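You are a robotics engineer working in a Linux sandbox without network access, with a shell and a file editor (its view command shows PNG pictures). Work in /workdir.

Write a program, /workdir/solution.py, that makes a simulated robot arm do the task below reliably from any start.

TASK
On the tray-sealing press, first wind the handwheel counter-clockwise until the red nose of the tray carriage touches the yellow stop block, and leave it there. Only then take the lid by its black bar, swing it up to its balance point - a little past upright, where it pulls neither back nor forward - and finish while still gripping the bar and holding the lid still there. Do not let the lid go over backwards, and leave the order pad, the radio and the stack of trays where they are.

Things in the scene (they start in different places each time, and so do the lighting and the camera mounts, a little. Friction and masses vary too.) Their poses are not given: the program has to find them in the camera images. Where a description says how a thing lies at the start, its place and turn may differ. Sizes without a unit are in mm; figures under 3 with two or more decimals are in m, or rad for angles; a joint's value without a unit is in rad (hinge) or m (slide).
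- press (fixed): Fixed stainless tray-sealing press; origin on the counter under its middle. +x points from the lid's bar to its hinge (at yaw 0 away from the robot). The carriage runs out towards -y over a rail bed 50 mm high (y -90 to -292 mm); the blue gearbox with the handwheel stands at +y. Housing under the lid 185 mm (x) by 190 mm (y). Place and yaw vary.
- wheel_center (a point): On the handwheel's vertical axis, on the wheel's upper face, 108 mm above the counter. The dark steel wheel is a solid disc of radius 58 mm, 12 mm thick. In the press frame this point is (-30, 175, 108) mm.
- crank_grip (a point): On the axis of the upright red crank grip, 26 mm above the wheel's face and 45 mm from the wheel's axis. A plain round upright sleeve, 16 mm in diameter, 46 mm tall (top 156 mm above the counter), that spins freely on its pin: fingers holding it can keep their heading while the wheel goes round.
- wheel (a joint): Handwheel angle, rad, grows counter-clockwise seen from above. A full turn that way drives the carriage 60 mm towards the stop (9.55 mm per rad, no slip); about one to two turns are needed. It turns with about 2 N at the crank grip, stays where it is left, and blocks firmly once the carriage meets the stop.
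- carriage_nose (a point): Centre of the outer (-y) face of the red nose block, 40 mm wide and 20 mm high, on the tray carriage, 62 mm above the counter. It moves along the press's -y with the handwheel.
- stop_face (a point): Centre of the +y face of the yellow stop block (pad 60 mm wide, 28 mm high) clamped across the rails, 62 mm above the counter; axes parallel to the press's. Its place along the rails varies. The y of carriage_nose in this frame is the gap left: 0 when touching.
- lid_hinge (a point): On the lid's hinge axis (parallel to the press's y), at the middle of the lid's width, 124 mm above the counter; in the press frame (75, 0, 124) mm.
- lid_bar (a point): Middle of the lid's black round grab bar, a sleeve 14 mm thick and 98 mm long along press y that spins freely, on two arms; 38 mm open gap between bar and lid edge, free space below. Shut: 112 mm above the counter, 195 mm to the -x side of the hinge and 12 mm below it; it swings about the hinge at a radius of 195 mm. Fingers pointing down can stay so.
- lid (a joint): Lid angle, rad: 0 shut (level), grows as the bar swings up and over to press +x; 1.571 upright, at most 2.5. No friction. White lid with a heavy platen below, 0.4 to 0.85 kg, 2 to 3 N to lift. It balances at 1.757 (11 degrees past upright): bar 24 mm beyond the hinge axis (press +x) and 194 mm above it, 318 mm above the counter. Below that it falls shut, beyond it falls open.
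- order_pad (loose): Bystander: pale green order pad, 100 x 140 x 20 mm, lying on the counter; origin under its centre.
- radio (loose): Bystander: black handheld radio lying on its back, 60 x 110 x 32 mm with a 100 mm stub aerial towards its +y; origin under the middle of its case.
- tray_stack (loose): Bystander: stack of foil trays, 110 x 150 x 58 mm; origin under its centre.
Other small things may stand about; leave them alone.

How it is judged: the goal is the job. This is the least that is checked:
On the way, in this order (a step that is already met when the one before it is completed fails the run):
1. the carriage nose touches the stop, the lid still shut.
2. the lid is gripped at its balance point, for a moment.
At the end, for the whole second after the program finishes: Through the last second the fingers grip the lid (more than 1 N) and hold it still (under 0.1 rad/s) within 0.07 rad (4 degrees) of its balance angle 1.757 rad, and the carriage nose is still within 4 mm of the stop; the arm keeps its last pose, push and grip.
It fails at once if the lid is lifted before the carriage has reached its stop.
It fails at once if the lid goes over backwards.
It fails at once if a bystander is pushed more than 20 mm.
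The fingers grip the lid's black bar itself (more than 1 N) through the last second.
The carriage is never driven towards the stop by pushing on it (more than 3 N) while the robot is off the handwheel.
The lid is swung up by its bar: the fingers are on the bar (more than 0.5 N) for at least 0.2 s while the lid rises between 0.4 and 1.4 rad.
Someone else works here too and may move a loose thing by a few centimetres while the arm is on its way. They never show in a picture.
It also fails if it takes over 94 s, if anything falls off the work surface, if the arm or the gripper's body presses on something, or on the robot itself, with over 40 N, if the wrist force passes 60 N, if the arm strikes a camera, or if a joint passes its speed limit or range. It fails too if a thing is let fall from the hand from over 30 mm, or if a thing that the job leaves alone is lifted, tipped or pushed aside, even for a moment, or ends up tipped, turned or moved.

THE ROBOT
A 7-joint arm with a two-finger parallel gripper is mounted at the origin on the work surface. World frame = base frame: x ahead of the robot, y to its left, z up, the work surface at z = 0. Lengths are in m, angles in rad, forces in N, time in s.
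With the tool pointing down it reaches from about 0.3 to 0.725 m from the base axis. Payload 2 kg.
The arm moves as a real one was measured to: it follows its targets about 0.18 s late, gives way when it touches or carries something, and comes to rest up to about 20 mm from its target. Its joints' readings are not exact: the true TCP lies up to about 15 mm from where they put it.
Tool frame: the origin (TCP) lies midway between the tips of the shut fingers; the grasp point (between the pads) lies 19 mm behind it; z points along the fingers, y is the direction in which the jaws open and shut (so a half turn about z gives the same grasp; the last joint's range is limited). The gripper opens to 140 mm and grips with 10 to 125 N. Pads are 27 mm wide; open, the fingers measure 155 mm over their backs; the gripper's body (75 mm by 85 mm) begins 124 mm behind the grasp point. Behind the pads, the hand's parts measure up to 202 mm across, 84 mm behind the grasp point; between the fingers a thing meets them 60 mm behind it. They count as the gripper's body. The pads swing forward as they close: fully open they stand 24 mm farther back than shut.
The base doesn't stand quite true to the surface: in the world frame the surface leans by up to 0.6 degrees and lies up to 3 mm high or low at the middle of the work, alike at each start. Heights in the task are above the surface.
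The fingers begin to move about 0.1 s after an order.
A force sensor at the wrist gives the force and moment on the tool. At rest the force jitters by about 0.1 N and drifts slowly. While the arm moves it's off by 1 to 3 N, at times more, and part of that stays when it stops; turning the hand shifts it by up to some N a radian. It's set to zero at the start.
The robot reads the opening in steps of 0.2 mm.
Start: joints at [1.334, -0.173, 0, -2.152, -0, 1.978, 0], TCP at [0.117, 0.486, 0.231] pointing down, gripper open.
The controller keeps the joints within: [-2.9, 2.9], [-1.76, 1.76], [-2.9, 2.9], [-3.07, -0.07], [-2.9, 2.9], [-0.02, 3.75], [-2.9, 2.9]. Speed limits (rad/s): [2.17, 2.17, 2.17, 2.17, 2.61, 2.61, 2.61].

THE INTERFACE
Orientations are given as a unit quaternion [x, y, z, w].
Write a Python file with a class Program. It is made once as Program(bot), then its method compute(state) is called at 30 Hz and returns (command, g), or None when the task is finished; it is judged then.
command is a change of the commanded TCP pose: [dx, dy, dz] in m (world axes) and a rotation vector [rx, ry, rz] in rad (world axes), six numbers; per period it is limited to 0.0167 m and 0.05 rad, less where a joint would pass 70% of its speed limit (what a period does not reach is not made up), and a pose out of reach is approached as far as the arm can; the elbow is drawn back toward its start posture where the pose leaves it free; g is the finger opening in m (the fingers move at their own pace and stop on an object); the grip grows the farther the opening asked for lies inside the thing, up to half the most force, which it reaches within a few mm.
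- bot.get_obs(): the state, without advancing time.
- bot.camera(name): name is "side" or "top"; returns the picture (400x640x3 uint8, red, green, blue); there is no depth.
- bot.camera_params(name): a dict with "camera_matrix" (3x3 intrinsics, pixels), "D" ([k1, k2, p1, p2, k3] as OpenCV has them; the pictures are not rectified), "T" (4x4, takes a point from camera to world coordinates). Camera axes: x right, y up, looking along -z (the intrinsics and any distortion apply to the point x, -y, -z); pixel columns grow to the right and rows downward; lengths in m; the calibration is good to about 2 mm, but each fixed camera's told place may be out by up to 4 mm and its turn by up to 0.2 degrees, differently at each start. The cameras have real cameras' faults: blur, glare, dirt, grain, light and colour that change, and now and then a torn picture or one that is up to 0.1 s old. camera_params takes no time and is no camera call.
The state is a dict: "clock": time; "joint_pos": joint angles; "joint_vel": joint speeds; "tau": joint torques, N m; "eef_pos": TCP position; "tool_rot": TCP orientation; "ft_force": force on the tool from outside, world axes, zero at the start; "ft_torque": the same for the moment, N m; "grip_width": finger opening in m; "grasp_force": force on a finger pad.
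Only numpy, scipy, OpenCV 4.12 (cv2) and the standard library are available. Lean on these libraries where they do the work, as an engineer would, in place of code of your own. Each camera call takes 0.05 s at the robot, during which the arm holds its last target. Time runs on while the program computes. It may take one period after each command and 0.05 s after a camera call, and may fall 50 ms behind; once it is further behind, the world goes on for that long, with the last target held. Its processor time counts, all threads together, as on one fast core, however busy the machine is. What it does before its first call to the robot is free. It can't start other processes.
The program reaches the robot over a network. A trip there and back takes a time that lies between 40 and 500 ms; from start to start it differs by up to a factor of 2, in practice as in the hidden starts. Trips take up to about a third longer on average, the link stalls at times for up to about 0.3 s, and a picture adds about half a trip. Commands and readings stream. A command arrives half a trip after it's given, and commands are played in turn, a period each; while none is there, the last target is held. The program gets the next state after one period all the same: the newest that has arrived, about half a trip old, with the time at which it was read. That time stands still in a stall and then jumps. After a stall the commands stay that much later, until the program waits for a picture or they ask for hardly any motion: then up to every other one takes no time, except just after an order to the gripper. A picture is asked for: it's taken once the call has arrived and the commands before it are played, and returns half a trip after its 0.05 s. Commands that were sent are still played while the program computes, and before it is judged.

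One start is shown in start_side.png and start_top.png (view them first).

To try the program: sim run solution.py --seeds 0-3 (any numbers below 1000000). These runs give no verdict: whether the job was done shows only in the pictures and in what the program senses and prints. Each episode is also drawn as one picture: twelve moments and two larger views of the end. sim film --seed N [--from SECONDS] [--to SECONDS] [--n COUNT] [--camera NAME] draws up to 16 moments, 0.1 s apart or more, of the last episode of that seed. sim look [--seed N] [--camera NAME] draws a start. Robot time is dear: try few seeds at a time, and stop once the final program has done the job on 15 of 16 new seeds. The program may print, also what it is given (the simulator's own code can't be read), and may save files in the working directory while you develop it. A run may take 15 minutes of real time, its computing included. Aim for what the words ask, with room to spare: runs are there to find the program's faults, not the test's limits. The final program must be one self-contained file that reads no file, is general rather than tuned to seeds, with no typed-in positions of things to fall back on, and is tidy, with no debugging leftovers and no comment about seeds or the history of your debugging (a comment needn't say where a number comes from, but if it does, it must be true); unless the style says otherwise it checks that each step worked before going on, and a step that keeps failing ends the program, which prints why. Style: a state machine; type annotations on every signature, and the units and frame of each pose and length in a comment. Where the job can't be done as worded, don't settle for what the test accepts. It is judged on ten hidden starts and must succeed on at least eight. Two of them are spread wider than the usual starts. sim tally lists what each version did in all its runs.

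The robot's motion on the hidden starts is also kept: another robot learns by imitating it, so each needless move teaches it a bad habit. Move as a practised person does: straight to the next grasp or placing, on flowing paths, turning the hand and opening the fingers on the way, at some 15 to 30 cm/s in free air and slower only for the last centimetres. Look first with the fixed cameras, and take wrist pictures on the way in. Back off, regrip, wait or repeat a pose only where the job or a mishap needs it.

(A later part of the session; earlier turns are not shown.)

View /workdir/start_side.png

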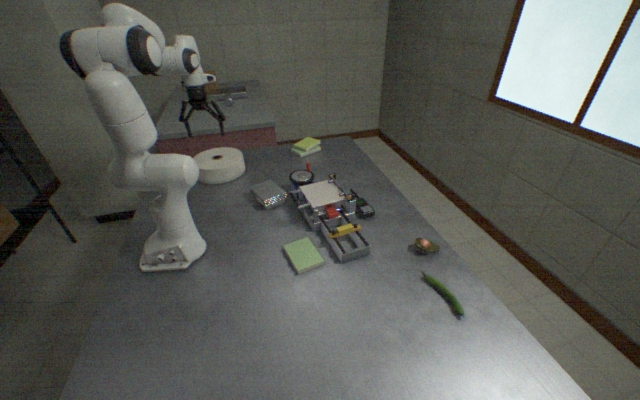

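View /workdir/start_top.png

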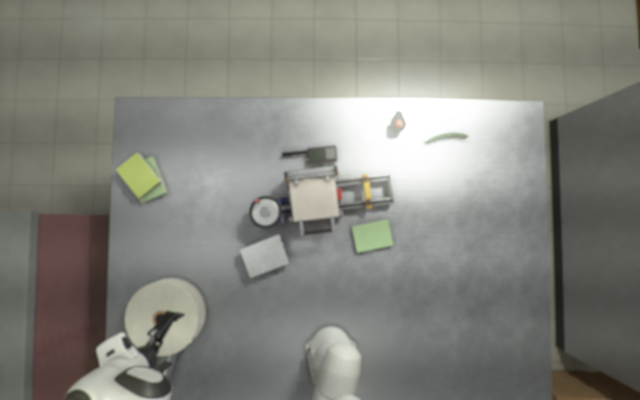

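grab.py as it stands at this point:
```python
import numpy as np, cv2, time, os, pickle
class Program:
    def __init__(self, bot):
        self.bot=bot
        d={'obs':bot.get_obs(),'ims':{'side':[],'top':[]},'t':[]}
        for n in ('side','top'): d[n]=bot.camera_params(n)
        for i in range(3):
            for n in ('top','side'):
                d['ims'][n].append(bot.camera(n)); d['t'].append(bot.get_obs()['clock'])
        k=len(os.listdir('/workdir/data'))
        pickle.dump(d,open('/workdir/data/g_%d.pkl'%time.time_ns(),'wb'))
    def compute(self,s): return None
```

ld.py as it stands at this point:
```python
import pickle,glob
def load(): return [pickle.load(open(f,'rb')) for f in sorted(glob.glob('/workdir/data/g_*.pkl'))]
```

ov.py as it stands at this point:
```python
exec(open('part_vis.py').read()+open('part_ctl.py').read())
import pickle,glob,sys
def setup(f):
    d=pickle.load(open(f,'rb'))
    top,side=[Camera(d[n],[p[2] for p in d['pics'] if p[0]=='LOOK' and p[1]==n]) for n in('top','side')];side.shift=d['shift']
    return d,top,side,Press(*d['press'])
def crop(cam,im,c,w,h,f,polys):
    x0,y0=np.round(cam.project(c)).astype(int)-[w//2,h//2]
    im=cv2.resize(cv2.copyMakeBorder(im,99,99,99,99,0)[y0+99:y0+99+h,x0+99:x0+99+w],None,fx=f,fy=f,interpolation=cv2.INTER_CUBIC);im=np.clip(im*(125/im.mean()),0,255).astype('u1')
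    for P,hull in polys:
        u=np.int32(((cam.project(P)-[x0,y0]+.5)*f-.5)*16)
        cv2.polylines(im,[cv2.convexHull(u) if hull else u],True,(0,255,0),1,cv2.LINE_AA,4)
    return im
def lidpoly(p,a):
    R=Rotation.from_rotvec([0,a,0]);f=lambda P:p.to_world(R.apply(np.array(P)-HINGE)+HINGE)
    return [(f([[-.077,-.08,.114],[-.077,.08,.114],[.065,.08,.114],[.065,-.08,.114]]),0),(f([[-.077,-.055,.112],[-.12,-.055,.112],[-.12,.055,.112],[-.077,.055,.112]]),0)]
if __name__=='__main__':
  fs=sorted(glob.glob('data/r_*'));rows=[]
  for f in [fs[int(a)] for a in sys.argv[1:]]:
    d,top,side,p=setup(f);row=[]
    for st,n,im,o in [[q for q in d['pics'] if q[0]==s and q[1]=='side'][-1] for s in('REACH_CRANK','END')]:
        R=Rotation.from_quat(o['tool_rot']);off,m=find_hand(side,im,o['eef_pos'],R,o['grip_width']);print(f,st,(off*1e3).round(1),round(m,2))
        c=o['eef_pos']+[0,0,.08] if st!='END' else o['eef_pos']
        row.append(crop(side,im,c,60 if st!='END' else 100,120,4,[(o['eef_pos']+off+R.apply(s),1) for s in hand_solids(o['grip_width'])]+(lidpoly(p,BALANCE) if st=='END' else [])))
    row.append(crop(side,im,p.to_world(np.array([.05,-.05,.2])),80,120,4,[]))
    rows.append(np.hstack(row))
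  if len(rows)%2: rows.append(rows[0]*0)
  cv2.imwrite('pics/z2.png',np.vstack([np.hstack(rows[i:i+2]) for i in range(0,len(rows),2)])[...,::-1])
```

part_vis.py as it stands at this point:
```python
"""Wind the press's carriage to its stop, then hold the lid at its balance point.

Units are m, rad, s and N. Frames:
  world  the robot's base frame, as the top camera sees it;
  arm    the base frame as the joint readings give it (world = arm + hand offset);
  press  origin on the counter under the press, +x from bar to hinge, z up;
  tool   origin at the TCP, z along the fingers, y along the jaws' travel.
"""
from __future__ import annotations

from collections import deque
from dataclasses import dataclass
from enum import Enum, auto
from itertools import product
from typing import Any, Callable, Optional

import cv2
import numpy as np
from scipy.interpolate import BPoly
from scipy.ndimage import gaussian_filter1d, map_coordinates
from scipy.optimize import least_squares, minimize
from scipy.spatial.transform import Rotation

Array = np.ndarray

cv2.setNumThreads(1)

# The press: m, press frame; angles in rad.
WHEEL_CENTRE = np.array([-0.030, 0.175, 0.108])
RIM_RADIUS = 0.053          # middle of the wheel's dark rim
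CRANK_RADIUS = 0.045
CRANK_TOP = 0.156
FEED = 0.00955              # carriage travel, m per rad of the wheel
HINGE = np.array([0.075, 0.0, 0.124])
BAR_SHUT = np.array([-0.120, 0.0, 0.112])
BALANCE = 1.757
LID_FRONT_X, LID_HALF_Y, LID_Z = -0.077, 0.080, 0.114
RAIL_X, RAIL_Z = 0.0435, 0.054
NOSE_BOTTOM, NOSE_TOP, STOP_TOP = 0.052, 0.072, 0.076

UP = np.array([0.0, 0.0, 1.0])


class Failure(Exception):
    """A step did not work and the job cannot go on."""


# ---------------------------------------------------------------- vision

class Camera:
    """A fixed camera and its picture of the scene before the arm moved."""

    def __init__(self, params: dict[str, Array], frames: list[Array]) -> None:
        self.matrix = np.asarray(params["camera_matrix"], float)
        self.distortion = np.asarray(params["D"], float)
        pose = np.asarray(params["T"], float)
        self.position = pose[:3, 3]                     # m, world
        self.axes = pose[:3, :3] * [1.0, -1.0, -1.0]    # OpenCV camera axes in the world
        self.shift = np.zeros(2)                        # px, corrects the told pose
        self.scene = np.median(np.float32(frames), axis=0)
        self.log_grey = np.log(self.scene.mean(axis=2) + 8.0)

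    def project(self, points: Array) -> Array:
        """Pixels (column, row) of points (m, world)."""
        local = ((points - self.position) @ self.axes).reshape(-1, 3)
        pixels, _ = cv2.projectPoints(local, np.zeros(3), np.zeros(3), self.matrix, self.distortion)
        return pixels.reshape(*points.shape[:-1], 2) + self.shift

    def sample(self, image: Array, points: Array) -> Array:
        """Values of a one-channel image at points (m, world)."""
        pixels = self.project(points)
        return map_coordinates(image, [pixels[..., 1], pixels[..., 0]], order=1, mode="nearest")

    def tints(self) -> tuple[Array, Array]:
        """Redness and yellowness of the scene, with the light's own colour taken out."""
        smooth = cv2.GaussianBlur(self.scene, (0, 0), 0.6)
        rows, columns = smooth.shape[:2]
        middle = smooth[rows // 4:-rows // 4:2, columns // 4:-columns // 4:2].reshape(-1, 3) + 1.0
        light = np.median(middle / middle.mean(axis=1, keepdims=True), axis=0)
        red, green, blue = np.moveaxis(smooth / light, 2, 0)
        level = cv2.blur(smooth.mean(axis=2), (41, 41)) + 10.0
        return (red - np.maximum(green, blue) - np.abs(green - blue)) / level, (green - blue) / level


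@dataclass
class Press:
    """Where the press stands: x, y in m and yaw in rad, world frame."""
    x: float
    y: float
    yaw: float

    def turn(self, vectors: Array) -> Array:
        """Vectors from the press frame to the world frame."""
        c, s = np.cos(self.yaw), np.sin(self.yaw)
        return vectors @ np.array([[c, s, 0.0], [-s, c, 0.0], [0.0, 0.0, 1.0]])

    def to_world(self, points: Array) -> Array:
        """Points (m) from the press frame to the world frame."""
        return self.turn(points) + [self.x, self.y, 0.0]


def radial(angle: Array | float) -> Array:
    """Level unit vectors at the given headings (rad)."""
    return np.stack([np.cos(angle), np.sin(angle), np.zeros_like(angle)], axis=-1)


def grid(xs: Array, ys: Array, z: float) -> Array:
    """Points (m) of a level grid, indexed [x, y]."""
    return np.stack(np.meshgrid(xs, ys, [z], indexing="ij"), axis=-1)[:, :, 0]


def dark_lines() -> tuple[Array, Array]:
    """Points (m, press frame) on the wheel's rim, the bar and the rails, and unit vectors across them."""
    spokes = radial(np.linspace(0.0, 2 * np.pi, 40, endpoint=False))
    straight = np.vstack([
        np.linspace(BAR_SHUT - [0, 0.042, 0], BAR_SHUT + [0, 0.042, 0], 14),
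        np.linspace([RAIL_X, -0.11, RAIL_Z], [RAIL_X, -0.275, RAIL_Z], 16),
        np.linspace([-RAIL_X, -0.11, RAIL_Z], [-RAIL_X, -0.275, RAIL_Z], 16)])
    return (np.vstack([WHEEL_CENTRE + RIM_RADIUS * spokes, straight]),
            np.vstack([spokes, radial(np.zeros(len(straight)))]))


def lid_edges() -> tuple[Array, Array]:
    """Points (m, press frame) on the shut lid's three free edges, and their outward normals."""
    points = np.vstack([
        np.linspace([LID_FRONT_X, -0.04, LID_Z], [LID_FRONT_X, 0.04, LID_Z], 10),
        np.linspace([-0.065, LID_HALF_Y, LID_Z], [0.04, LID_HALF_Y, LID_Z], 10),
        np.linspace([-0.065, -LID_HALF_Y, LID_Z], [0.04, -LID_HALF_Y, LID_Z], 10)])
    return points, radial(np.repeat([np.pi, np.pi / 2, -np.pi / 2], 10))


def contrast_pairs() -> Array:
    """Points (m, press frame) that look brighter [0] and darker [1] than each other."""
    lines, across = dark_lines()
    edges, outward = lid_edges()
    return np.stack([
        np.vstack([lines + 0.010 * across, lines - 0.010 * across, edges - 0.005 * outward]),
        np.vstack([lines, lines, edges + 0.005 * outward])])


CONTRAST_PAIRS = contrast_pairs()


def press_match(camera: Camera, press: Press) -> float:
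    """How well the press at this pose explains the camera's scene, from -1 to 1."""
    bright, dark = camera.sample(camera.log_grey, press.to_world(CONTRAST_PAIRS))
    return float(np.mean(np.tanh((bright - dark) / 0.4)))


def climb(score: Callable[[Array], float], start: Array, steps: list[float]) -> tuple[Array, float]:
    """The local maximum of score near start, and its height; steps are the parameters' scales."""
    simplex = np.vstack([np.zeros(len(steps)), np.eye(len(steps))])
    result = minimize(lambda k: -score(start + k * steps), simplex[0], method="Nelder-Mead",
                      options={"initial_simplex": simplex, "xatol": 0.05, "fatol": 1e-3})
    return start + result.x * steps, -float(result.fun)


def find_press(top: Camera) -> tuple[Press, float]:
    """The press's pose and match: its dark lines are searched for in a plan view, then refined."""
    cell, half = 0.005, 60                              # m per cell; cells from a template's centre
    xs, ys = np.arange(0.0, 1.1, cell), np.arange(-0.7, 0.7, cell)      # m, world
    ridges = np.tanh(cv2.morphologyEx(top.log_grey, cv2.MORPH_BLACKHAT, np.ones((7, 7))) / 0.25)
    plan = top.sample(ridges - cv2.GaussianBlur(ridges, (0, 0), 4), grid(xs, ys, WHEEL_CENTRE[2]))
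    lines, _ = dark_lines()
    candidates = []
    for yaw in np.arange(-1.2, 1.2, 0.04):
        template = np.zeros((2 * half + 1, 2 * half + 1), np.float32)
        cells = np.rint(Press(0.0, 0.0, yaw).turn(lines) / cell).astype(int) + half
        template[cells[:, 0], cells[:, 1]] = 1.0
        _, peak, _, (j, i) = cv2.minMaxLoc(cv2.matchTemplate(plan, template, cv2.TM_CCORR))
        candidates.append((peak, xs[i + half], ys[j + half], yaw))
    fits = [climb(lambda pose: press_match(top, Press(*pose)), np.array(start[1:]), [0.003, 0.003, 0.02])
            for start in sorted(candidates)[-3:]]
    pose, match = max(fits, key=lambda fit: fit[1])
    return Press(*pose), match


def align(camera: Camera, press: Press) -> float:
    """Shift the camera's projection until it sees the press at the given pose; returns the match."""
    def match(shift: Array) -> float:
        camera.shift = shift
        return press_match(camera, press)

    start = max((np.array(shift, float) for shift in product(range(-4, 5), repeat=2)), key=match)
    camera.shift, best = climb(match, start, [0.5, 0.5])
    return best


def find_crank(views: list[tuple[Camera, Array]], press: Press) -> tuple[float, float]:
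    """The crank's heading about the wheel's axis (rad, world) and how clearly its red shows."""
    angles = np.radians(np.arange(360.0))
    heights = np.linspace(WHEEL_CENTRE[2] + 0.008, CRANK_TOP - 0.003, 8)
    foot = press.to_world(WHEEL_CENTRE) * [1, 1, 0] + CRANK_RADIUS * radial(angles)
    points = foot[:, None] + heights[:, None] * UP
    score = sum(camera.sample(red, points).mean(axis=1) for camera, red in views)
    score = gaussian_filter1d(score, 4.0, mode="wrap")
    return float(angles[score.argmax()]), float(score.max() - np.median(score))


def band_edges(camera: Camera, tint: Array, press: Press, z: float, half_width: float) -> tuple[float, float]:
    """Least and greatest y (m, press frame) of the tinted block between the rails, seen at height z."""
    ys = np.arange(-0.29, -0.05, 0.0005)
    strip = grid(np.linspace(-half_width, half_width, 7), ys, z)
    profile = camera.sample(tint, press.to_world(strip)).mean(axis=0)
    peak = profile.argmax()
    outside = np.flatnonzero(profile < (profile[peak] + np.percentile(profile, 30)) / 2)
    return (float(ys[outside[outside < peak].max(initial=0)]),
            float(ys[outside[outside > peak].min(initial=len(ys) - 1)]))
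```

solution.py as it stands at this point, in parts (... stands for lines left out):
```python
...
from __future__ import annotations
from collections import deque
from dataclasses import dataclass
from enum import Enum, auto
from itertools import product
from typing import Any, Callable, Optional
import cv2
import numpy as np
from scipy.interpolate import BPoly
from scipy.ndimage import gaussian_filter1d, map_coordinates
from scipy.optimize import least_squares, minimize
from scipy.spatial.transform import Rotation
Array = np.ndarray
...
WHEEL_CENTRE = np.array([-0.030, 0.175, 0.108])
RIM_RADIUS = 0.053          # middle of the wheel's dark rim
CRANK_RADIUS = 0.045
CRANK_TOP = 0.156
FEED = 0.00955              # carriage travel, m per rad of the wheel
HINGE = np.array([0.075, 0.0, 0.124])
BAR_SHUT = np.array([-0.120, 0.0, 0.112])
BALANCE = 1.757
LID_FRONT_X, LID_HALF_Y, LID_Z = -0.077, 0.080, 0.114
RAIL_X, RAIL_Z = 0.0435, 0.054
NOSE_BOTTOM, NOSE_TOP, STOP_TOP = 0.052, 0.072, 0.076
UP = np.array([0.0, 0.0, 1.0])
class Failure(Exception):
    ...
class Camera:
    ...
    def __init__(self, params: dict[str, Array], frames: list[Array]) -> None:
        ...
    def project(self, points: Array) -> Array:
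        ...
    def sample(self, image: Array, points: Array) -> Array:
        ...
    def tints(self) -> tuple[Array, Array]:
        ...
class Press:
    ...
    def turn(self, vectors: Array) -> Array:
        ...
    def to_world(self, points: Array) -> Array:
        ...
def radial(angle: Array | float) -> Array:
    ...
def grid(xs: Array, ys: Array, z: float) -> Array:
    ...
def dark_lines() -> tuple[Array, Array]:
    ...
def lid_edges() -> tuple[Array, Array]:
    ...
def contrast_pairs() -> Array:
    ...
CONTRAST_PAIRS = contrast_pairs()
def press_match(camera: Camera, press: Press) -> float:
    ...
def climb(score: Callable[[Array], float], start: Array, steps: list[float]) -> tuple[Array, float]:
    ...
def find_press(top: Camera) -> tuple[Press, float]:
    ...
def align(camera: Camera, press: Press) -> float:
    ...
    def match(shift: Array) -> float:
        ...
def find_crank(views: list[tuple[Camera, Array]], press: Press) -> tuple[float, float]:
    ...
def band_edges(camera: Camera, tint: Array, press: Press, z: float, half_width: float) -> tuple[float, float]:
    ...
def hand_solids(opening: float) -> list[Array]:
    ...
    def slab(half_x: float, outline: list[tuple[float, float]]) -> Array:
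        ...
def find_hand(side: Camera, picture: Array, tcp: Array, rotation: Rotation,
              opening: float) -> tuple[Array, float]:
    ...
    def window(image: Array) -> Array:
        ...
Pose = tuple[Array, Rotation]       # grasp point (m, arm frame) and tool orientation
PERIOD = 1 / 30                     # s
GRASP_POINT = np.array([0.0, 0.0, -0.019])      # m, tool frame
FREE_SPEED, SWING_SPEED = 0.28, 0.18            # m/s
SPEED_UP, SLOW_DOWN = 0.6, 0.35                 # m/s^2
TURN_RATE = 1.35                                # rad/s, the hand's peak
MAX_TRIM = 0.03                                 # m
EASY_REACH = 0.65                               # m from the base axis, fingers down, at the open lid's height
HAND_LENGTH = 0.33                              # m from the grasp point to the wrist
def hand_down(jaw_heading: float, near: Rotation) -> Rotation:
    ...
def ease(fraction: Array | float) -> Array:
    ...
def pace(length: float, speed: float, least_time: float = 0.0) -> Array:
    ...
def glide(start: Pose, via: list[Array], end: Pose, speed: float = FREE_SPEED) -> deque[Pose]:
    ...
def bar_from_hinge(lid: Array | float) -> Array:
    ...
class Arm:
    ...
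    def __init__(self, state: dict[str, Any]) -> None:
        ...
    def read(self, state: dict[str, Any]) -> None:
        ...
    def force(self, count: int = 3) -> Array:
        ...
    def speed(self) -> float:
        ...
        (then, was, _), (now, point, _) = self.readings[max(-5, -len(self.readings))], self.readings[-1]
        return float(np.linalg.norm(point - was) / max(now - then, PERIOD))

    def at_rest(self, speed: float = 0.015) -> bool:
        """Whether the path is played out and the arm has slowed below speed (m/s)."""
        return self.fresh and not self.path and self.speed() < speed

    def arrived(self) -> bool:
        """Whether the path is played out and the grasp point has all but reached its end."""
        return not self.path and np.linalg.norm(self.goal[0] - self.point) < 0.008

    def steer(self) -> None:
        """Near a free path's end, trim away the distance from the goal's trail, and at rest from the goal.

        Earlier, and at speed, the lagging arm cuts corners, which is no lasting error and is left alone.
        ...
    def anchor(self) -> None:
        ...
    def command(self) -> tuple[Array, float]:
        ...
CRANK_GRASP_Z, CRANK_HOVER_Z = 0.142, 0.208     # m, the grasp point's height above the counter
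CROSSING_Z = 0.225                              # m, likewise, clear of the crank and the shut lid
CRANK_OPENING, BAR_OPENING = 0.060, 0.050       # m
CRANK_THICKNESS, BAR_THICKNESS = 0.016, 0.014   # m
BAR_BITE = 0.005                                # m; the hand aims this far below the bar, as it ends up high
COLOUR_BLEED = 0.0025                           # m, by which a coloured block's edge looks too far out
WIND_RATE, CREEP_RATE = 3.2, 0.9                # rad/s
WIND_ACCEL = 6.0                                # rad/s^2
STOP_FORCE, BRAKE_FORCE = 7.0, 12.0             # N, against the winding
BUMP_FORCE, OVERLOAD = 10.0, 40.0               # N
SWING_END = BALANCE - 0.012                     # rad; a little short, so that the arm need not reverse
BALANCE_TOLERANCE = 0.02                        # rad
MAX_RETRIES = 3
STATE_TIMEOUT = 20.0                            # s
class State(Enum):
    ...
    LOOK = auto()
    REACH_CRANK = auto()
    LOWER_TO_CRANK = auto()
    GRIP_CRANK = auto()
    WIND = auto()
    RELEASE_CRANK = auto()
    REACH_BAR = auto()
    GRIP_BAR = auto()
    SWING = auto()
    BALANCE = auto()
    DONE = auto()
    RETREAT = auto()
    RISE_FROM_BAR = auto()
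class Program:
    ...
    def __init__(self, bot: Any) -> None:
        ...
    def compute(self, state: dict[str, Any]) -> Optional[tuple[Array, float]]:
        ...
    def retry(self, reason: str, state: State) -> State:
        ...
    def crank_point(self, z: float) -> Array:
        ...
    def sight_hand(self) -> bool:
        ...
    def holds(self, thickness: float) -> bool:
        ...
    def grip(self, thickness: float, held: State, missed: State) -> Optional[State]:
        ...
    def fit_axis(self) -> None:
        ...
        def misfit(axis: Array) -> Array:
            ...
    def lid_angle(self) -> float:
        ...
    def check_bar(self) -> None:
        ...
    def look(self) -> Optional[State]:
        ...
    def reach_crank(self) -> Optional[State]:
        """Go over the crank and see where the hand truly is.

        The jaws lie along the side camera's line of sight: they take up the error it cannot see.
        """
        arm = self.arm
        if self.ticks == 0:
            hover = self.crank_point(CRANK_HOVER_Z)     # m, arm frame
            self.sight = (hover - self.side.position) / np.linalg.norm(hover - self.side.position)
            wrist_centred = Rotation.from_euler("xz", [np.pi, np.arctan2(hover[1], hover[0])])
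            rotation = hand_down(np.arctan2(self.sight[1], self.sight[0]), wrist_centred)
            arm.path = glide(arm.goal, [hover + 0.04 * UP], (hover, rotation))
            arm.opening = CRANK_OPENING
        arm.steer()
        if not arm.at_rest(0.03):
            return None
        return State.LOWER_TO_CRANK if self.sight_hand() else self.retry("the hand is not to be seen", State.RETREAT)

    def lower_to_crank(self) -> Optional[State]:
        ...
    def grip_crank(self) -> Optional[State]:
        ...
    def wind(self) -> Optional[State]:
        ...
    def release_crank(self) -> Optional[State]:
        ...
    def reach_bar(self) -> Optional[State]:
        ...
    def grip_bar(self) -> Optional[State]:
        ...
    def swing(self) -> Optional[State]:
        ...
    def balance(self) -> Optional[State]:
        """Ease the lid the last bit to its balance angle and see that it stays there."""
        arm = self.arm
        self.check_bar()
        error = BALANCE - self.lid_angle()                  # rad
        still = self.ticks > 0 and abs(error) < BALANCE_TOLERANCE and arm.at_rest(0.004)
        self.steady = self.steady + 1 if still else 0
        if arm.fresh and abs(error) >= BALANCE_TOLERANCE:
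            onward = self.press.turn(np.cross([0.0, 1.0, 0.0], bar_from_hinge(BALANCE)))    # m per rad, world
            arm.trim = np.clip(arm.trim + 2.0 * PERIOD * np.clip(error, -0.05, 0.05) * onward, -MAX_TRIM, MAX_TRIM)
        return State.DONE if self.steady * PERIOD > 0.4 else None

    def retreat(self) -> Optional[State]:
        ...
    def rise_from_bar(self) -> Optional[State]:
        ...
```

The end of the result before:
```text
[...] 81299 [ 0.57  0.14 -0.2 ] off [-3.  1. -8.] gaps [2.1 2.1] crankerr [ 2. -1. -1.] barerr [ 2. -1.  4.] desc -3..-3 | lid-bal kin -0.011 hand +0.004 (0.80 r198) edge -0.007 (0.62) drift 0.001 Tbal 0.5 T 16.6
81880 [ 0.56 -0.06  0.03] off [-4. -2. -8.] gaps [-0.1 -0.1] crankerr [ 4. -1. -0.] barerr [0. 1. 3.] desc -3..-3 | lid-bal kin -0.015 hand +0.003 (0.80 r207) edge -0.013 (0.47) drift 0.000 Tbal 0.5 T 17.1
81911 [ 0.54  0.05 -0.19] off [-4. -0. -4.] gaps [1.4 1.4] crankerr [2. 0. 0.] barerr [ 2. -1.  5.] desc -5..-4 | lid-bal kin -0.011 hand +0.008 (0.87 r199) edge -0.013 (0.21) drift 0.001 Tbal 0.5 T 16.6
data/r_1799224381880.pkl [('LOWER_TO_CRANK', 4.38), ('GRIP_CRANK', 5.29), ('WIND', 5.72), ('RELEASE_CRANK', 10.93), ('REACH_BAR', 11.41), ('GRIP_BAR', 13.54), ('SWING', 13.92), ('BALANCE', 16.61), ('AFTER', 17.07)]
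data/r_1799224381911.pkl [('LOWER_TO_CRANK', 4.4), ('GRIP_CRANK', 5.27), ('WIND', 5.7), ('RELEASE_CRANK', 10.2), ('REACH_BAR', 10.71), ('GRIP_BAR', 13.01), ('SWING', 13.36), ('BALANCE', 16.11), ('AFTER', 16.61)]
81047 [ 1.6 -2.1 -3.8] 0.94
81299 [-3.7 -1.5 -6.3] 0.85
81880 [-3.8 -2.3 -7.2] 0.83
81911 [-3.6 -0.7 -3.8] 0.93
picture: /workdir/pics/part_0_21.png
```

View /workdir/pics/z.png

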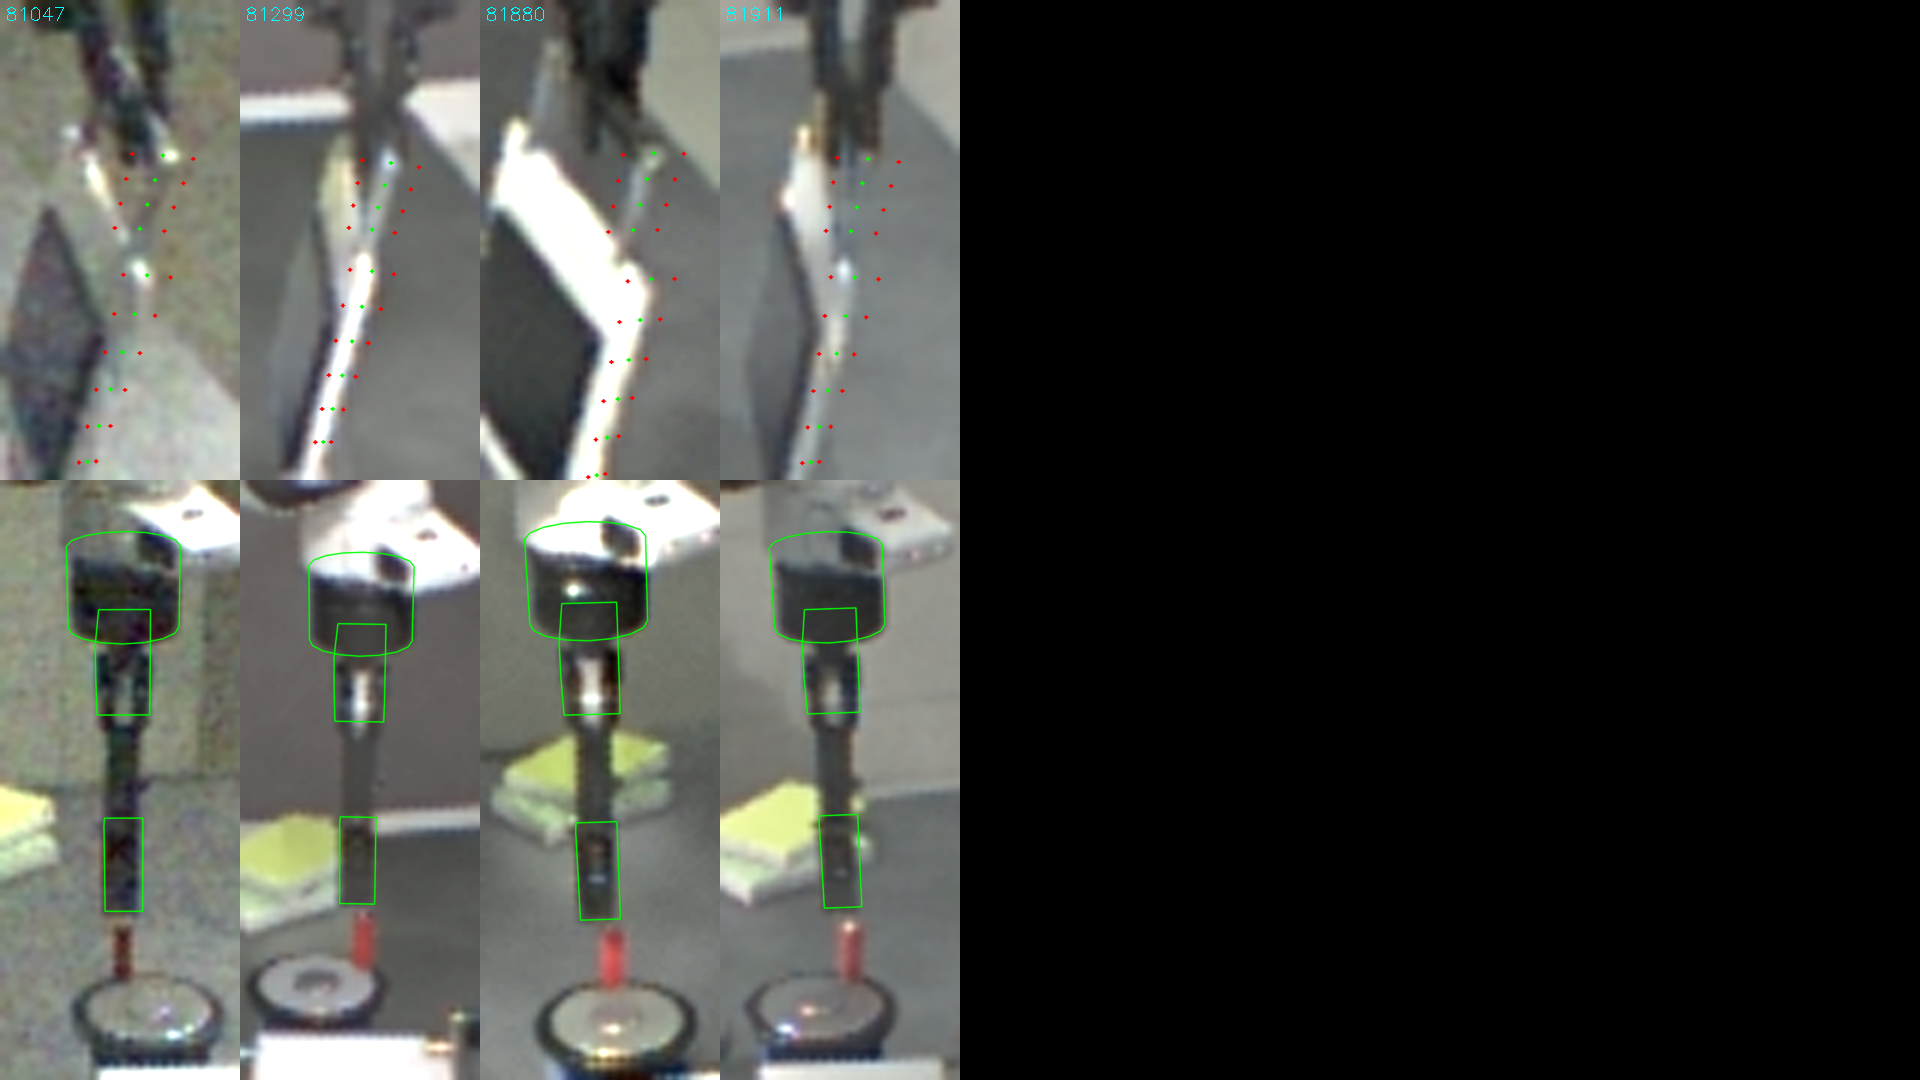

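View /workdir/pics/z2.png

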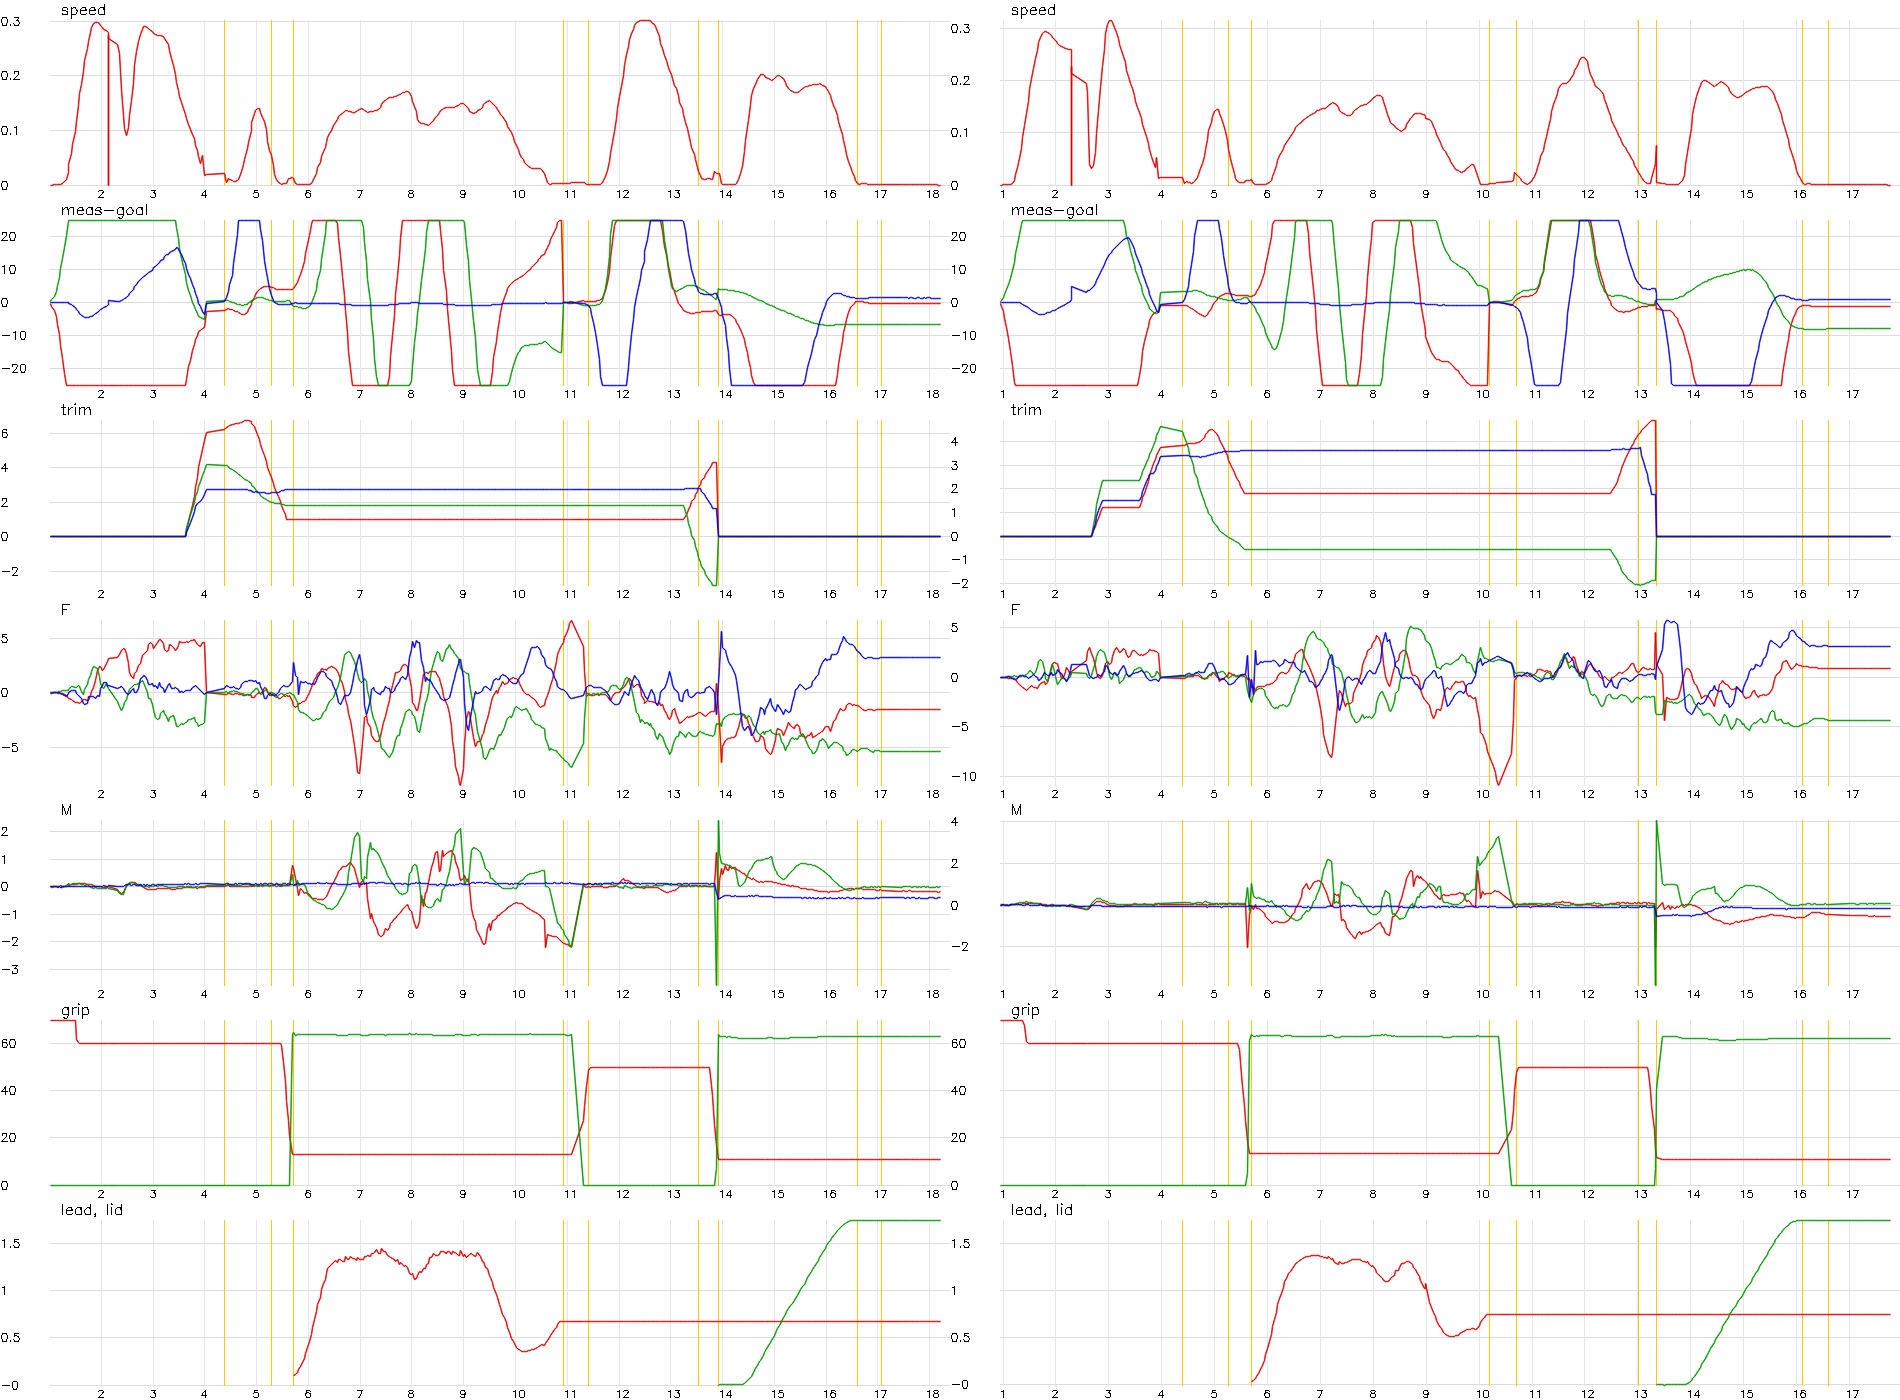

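```bash
cd /workdir; python3 - <<'E'
s=open('part_ctl.py').read()
def rep(a,b):
    global s
    assert s.count(a)==1,a
    s=s.replace(a,b)
rep('''    def arrived(self) -> bool:
        """Whether the path is played out and the grasp point has all but reached its end."""
        return not self.path and np.linalg.norm(self.goal[0] - self.point) < 0.008''','''    def arrived(self, distance: float = 0.008) -> bool:
        """Whether the path is played out and the grasp point is within distance (m) of its end."""
        return not self.path and bool(np.linalg.norm(self.goal[0] - self.point) < distance)''')
rep("        if not arm.at_rest(0.03):\n","        if not (arm.at_rest(0.03) and arm.arrived(0.02)):\n")
rep("if arm.fresh and abs(error) >=","if arm.at_rest(0.03) and abs(error) >=")
open('part_ctl.py','w').write(s)
E
cat part_vis.py part_ctl.py > solution.py
cat solution.py > lk.py; cat >> lk.py <<'E'
import pickle,time
_B=Program
class Program(_B):
    def compute(s,st):
        r=s.look(); p=s.press; t,d=s.top.tints(),s.side.tints()
        c=[find_crank(v,p) for v in([(s.top,t[0])],[(s.side,d[0])])]
        print('R',r.name,np.round([p.x,p.y,p.yaw],3),'m %.2f %.2f'%(press_match(s.top,p),press_match(s.side,p)),s.side.shift.round(1),'crank %.0f'%np.degrees(s.crank),[(round(np.degrees(a)),round(b,2)) for a,b in c],
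          'nose0 %.0f %.0f'%tuple((band_edges(cam,im,p,z,.012)[0]+FEED*((s.crank-p.yaw+1.5)%6.283-1.5))*1e3 for cam,im,z in((s.top,t[0],NOSE_TOP),(s.side,d[0],NOSE_BOTTOM))),'stop %.0f %.0f'%(s.stop*1e3,band_edges(s.side,d[1],p,STOP_TOP,.02)[1]*1e3),'turns %.2f'%((s.crank_end-s.crank)/6.283))
        pickle.dump((s.top,s.side,(p.x,p.y,p.yaw)) and dict(top=s.top.scene,side=s.side.scene,pt=s.bot.camera_params('top'),ps=s.bot.camera_params('side')),open('/workdir/data/l_%.3f_%.3f.pkl'%(p.x,p.y),'wb'))
E
sim run lk.py --seeds 100-131 | grep ' R \|rror\|again'
```

```text
    R REACH_CRANK [ 0.55   0.094 -0.215] m 0.62 0.64 [-0.6  0.1] crank 68 [(67, 0.32), (68, 0.32)] nose0 -96 -94 stop -192 -191 turns 1.47
    R REACH_CRANK [ 0.64  -0.031  0.059] m 0.66 0.64 [-0.5  1.5] crank 115 [(118, 0.4), (113, 0.71)] nose0 -95 -95 stop -177 -179 turns 1.13
    R REACH_CRANK [ 0.564  0.024 -0.087] m 0.61 0.61 [-1.7  1.8] crank 105 [(107, 0.34), (104, 0.5)] nose0 -96 -99 stop -201 -204 turns 1.48
    R REACH_CRANK [ 0.539 -0.11   0.196] m 0.70 0.58 [-1.5 -0.4] crank 91 [(89, 0.23), (92, 0.48)] nose0 -95 -93 stop -214 -221 turns 1.85
    R REACH_CRANK [ 0.561 -0.017 -0.172] m 0.63 0.65 [ 0.2 -0.2] crank 61 [(63, 0.37), (60, 0.75)] nose0 -96 -99 stop -186 -188 turns 1.33
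    R REACH_CRANK [0.559 0.046 0.014] m 0.53 0.47 [-0.6  1.2] crank 68 [(70, 0.21), (66, 0.3)] nose0 -97 -96 stop -210 -218 turns 1.78
    R REACH_CRANK [ 0.644 -0.016 -0.005] m 0.74 0.60 [-0.5  0.3] crank 35 [(37, 0.15), (33, 0.26)] nose0 -95 -93 stop -212 -216 turns 1.93
    R REACH_CRANK [ 0.602 -0.099  0.131] m 0.73 0.70 [-0.8  0.3] crank 26 [(26, 0.16), (26, 0.39)] nose0 -97 -92 stop -216 -218 turns 2.02
    R REACH_CRANK [ 0.627  0.11  -0.063] m 0.48 0.70 [ 0.8 -1.1] crank 44 [(47, 0.21), (43, 0.54)] nose0 -96 -89 stop -219 -220 turns 2.01
    R REACH_CRANK [ 0.527  0.142 -0.073] m 0.68 0.67 [-0.  -1.1] crank 57 [(57, 0.51), (57, 0.5)] nose0 -95 -94 stop -213 -212 turns 1.87
    R REACH_CRANK [0.609 0.068 0.015] m 0.61 0.61 [1.6 1.1] crank 8 [(8, 0.33), (7, 0.66)] nose0 -97 -97 stop -180 -181 turns 1.45
    R REACH_CRANK [0.55  0.043 0.089] m 0.66 0.65 [-0.1 -0.6] crank 31 [(30, 0.51), (33, 0.7)] nose0 -97 -100 stop -218 -221 turns 1.98
    R REACH_CRANK [ 0.62  -0.015 -0.227] m 0.63 0.63 [0.6 1. ] crank 21 [(22, 0.17), (19, 0.29)] nose0 -96 -97 stop -196 -203 turns 1.63
    R REACH_CRANK [ 0.622 -0.126  0.067] m 0.61 0.60 [-1.5  1.1] crank 7 [(8, 0.39), (5, 0.65)] nose0 -99 -96 stop -171 -178 turns 1.27
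    R REACH_CRANK [ 0.588 -0.18   0.115] m 0.74 0.42 [-0.2 -0.2] crank 104 [(107, 0.23), (89, 0.05)] nose0 -97 -94 stop -185 -191 turns 1.28
    R REACH_CRANK [0.56  0.057 0.173] m 0.37 0.48 [0.3 0.4] crank 29 [(34, 0.13), (23, 0.25)] nose0 -97 -93 stop -216 -219 turns 2.02
seed 116: stopped at 0.77 s: the program stopped with an error, or used up its computing time (0.77 s)
    AttributeError: 'Program' object has no attribute 'crank'
    LOOK: the press is not to be seen; trying again
    R REACH_CRANK [ 0.553 -0.015 -0.062] m 0.67 0.67 [1.3 0.5] crank 11 [(14, 0.2), (6, 0.4)] nose0 -97 -97 stop -207 -212 turns 1.88
    R REACH_CRANK [ 0.606  0.111 -0.129] m 0.48 0.48 [ 2.  -0.2] crank 44 [(43, 0.19), (44, 0.23)] nose0 -96 -95 stop -221 -223 turns 2.02
    R REACH_CRANK [ 0.645  0.024 -0.166] m 0.68 0.64 [ 0.2 -0.6] crank 53 [(55, 0.45), (52, 0.55)] nose0 -96 -97 stop -221 -226 turns 1.98
    R REACH_CRANK [ 0.626 -0.101  0.089] m 0.68 0.64 [-2.   0.9] crank 116 [(119, 0.39), (113, 0.56)] nose0 -96 -92 stop -194 -195 turns 1.42
    R REACH_CRANK [ 0.594 -0.035  0.051] m 0.64 0.69 [-0.2 -0.7] crank 25 [(27, 0.24), (22, 0.28)] nose0 -97 -98 stop -181 -184 turns 1.41
    R REACH_CRANK [ 0.555 -0.089 -0.136] m 0.68 0.61 [ 1.5 -0. ] crank 93 [(94, 0.17), (92, 0.37)] nose0 -96 -95 stop -193 -201 turns 1.42
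    R REACH_CRANK [ 0.61  -0.147 -0.144] m 0.41 0.40 [-0.9  0.8] crank 82 [(86, 0.29), (79, 0.2)] nose0 -97 -95 stop -179 -187 turns 1.19
    R REACH_CRANK [ 0.636 -0.023  0.136] m 0.63 0.46 [-3.   0.6] crank 54 [(57, 0.36), (53, 0.75)] nose0 -96 -99 stop -177 -178 turns 1.26
    R REACH_CRANK [ 0.58  -0.023 -0.146] m 0.51 0.62 [0.5 0.4] crank 29 [(27, 0.13), (30, 0.21)] nose0 -96 -96 stop -184 -184 turns 1.44
    R REACH_CRANK [0.539 0.164 0.252] m 0.62 0.45 [-1.2 -0.3] crank 71 [(72, 0.18), (70, 0.37)] nose0 -96 -97 stop -217 -220 turns 1.93
    R REACH_CRANK [ 0.569 -0.099  0.218] m 0.43 0.56 [-0.7  0.7] crank 38 [(42, 0.16), (36, 0.48)] nose0 -97 -94 stop -192 -197 turns 1.60
    R REACH_CRANK [ 0.605 -0.066 -0.032] m 0.62 0.58 [-1.3  1.1] crank 55 [(56, 0.37), (54, 0.57)] nose0 -96 -96 stop -192 -197 turns 1.53
    R REACH_CRANK [ 0.509 -0.149  0.214] m 0.57 0.56 [0.3 0.9] crank 116 [(117, 0.29), (116, 0.66)] nose0 -98 -97 stop -183 -188 turns 1.22
    R REACH_CRANK [ 0.537 -0.143 -0.036] m 0.72 0.67 [0.4 0.7] crank 84 [(80, 0.17), (91, 0.07)] nose0 -95 -93 stop -194 -203 turns 1.51
    R REACH_CRANK [ 0.62   0.062 -0.162] m 0.66 0.58 [ 0.6 -0.4] crank 63 [(64, 0.43), (63, 0.59)] nose0 -96 -95 stop -174 -176 turns 1.17
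```

```bash
cd /workdir; sim run grab.py --seeds 116 | grep ran; cat > t4.py <<'E'
from part_vis import *
from ld import *
import pickle,glob
d=load()[-1];S=[(Camera(d['top'],d['ims']['top']),Camera(d['side'],d['ims']['side']))]
for n in('l_0.560_0.057','l_0.610_-0.147','l_0.569_-0.099'):
    e=pickle.load(open('data/%s.pkl'%n,'rb'));S.append((Camera(e['pt'],[e['top']]),Camera(e['ps'],[e['side']])))
T=[]
for top,side in S:
    p,m=find_press(top);ms=align(side,p);print(p,m,ms,side.shift);col=[]
    for c,(x0,y0) in((top,(230,100)),(side,(230,130))):
        im=cv2.resize(c.scene[y0:y0+190,x0:x0+240].astype('u1'),None,fx=2,fy=2,interpolation=cv2.INTER_CUBIC)
        for u in c.project(p.to_world(dark_lines()[0][::3])): cv2.circle(im,tuple(np.int32((u-[x0,y0]+.25)*2)),1,(0,255,0),-1)
        col.append(im)
    T.append(np.vstack(col))
cv2.imwrite('pics/z.png',np.hstack(T)[...,::-1])
E
python3 t4.py
```

View /workdir/pics/z.png

```text
seed 116: ran (2.22 s)
Press(x=np.float64(0.5161821527677947), y=np.float64(0.18300091394012674), yaw=np.float64(0.23737978147934616)) 0.30105942487716675 0.48719266057014465 [0.12607193 0.41003609]
Press(x=np.float64(0.5602213168999641), y=np.float64(0.0568834065035805), yaw=np.float64(0.17296218678522146)) 0.3661904036998749 0.4834151566028595 [0.29789925 0.38041973]
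Press(x=np.float64(0.6098865678139082), y=np.float64(-0.1467678229017911), yaw=np.float64(-0.1437723682177821)) 0.41095954179763794 0.40196463465690613 [-0.86460114  0.75547791]
Press(x=np.float64(0.5686894828222437), y=np.float64(-0.09943693957989393), yaw=np.float64(0.2177869703645317)) 0.4316691756248474 0.5584176182746887 [-0.74600983  0.69105148]
```

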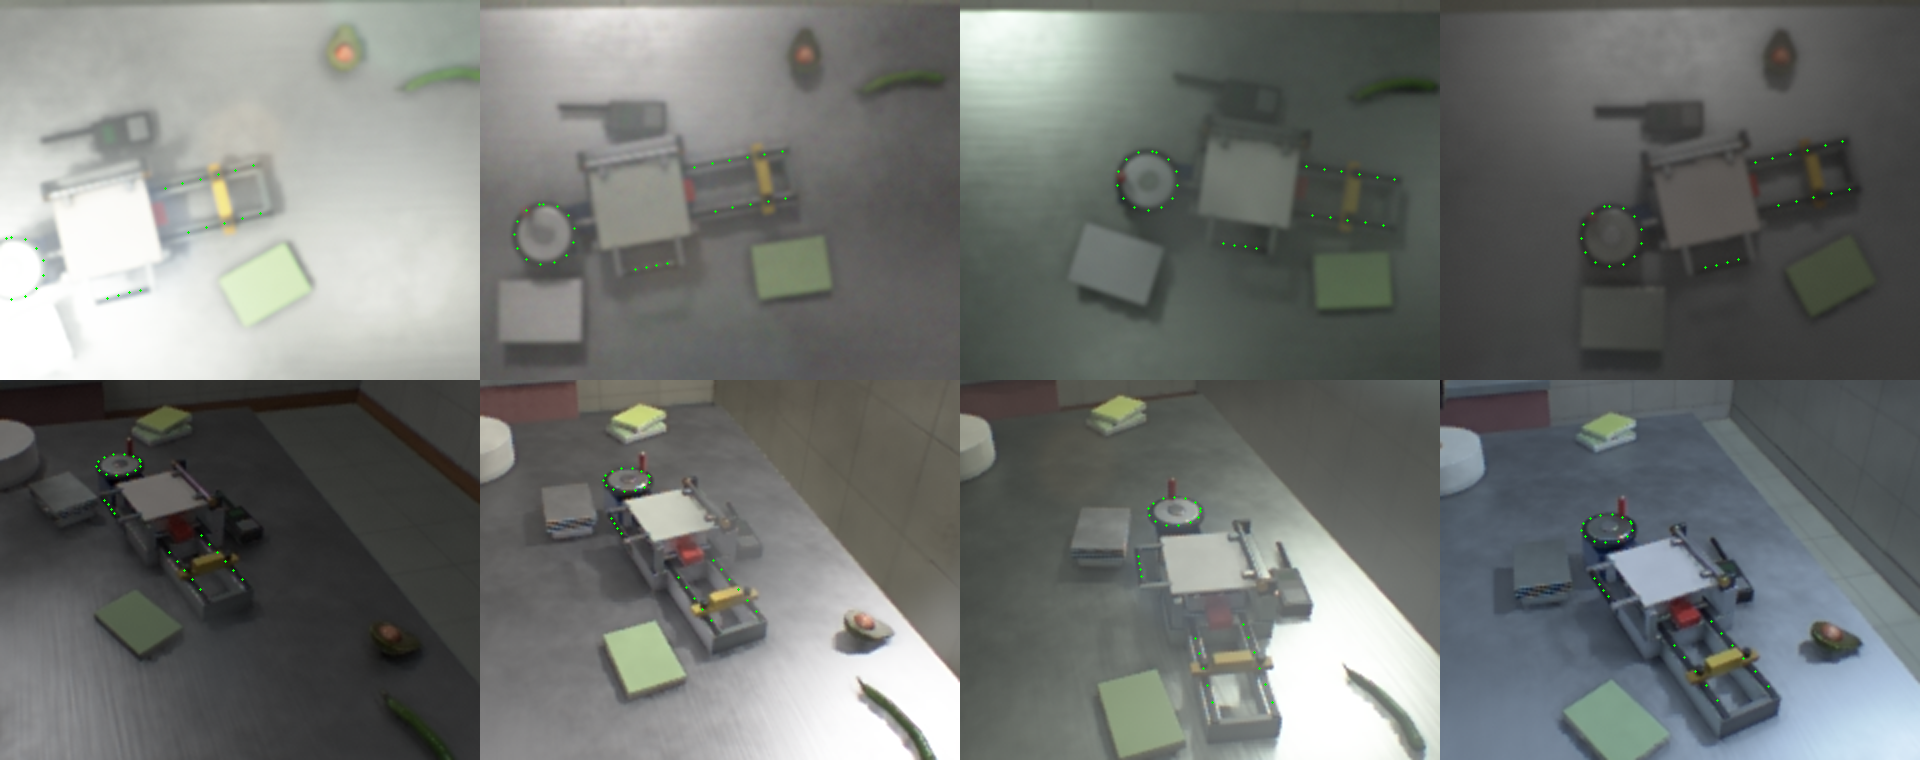

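```bash
cd /workdir; cat > t5.py <<'E'
import sys;exec(open(sys.argv[1]).read())
from ld import *
import pickle,glob,os
S=[(d['top'],np.median(d['ims']['top'],0),d['side'],np.median(d['ims']['side'],0)) for d in load()]
S+=[(e['pt'],e['top'],e['ps'],e['side']) for e in (pickle.load(open(f,'rb')) for f in sorted(glob.glob('data/l_*')))]
rng=np.random.default_rng(0);Y,X=np.mgrid[:400,:640]
if not os.path.exists('ref.npy'): np.save('ref.npy',[list(vars(find_press(Camera(a,[b]))[0]).values()) for a,b,_,_ in S])
ref=np.load('ref.npy')
for veil in(0,.5,.75,'blank'):
    E=[];M=[];MS=[];C=[]
    for (pt,it,ps,is_),r in zip(S,ref):
        c0=Camera(pt,[it]);u=c0.project(np.array([r[0],r[1],.1]))
        if veil=='blank':
            a=((abs(X-u[0])<95)&(abs(Y-u[1])<50))[...,None];im=np.where(a,cv2.GaussianBlur(np.float32(it),(0,0),25),it)
        else:
            u=u+rng.normal(0,20,2);a=veil*np.exp(-((X-u[0])**2+(Y-u[1])**2)/2/70**2)[...,None];im=it*(1-a)+a*200+rng.normal(0,1,it.shape)
        top=Camera(pt,[im]);side=Camera(ps,[is_]);p,m=find_press(top);ms=align(side,p)
        E.append(np.abs(np.array([p.x,p.y,p.yaw])-r)*1e3);M.append(m);MS.append(ms)
    E=np.array(E);M=np.array(M);MS=np.array(MS);bad=E[:,:2].max(1)>6
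    if veil=='blank':print('blank max top %.2f side %.2f sum %.2f'%(M.max(),MS.max(),(M+MS).max()));continue
    print(veil,'bad',bad.sum(),'of',len(E),'max err',E[~bad].max(0).round(1),'min top %.2f side %.2f sum %.2f'%(M[~bad].min(),MS[~bad].min(),(M+MS)[~bad].min()))
E
python3 t5.py part_vis.py
python3 - <<'E'
s=open('part_vis.py').read()
def rep(a,b):
    global s
    assert s.count(a)==1,a
    s=s.replace(a,b)
rep('''        self.log_grey = np.log(self.scene.mean(axis=2) + 8.0)
''','''        log_grey = np.log(self.scene.mean(axis=2) + 8.0)
        detail = log_grey - cv2.GaussianBlur(log_grey, (0, 0), 6)
        # Light and dark in units of the contrast nearby, so that glare and haze matter little.
        self.relief = detail / (cv2.GaussianBlur(np.abs(detail), (0, 0), 10) + 0.02)
''')
rep("camera.sample(camera.log_grey,","camera.sample(camera.relief,")
rep("(bright - dark) / 0.4","(bright - dark) / 2.0")
rep("cv2.morphologyEx(top.log_grey, cv2.MORPH_BLACKHAT, np.ones((7, 7))) / 0.25","cv2.morphologyEx(top.relief, cv2.MORPH_BLACKHAT, np.ones((7, 7))) / 1.5")
open('part_vis2.py','w').write(s)
E
python3 t5.py part_vis2.py
```

```text
0 bad 0 of 52 max err [0.1 0.3 0.6] min top 0.30 side 0.39 sum 0.79
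0.5 bad 0 of 52 max err [0.7 1.1 2.6] min top 0.17 side 0.40 sum 0.58
0.75 bad 1 of 52 max err [1.  1.1 2.7] min top 0.12 side 0.40 sum 0.55
blank max top 0.16 side 0.16 sum 0.28
0 bad 0 of 52 max err [0.4 1.1 1.7] min top 0.53 side 0.40 sum 1.04
0.5 bad 0 of 52 max err [0.3 1.2 2.1] min top 0.47 side 0.41 sum 1.00
0.75 bad 0 of 52 max err [0.5 1.  2.1] min top 0.40 side 0.41 sum 0.91
blank max top 0.21 side 0.22 sum 0.38
```

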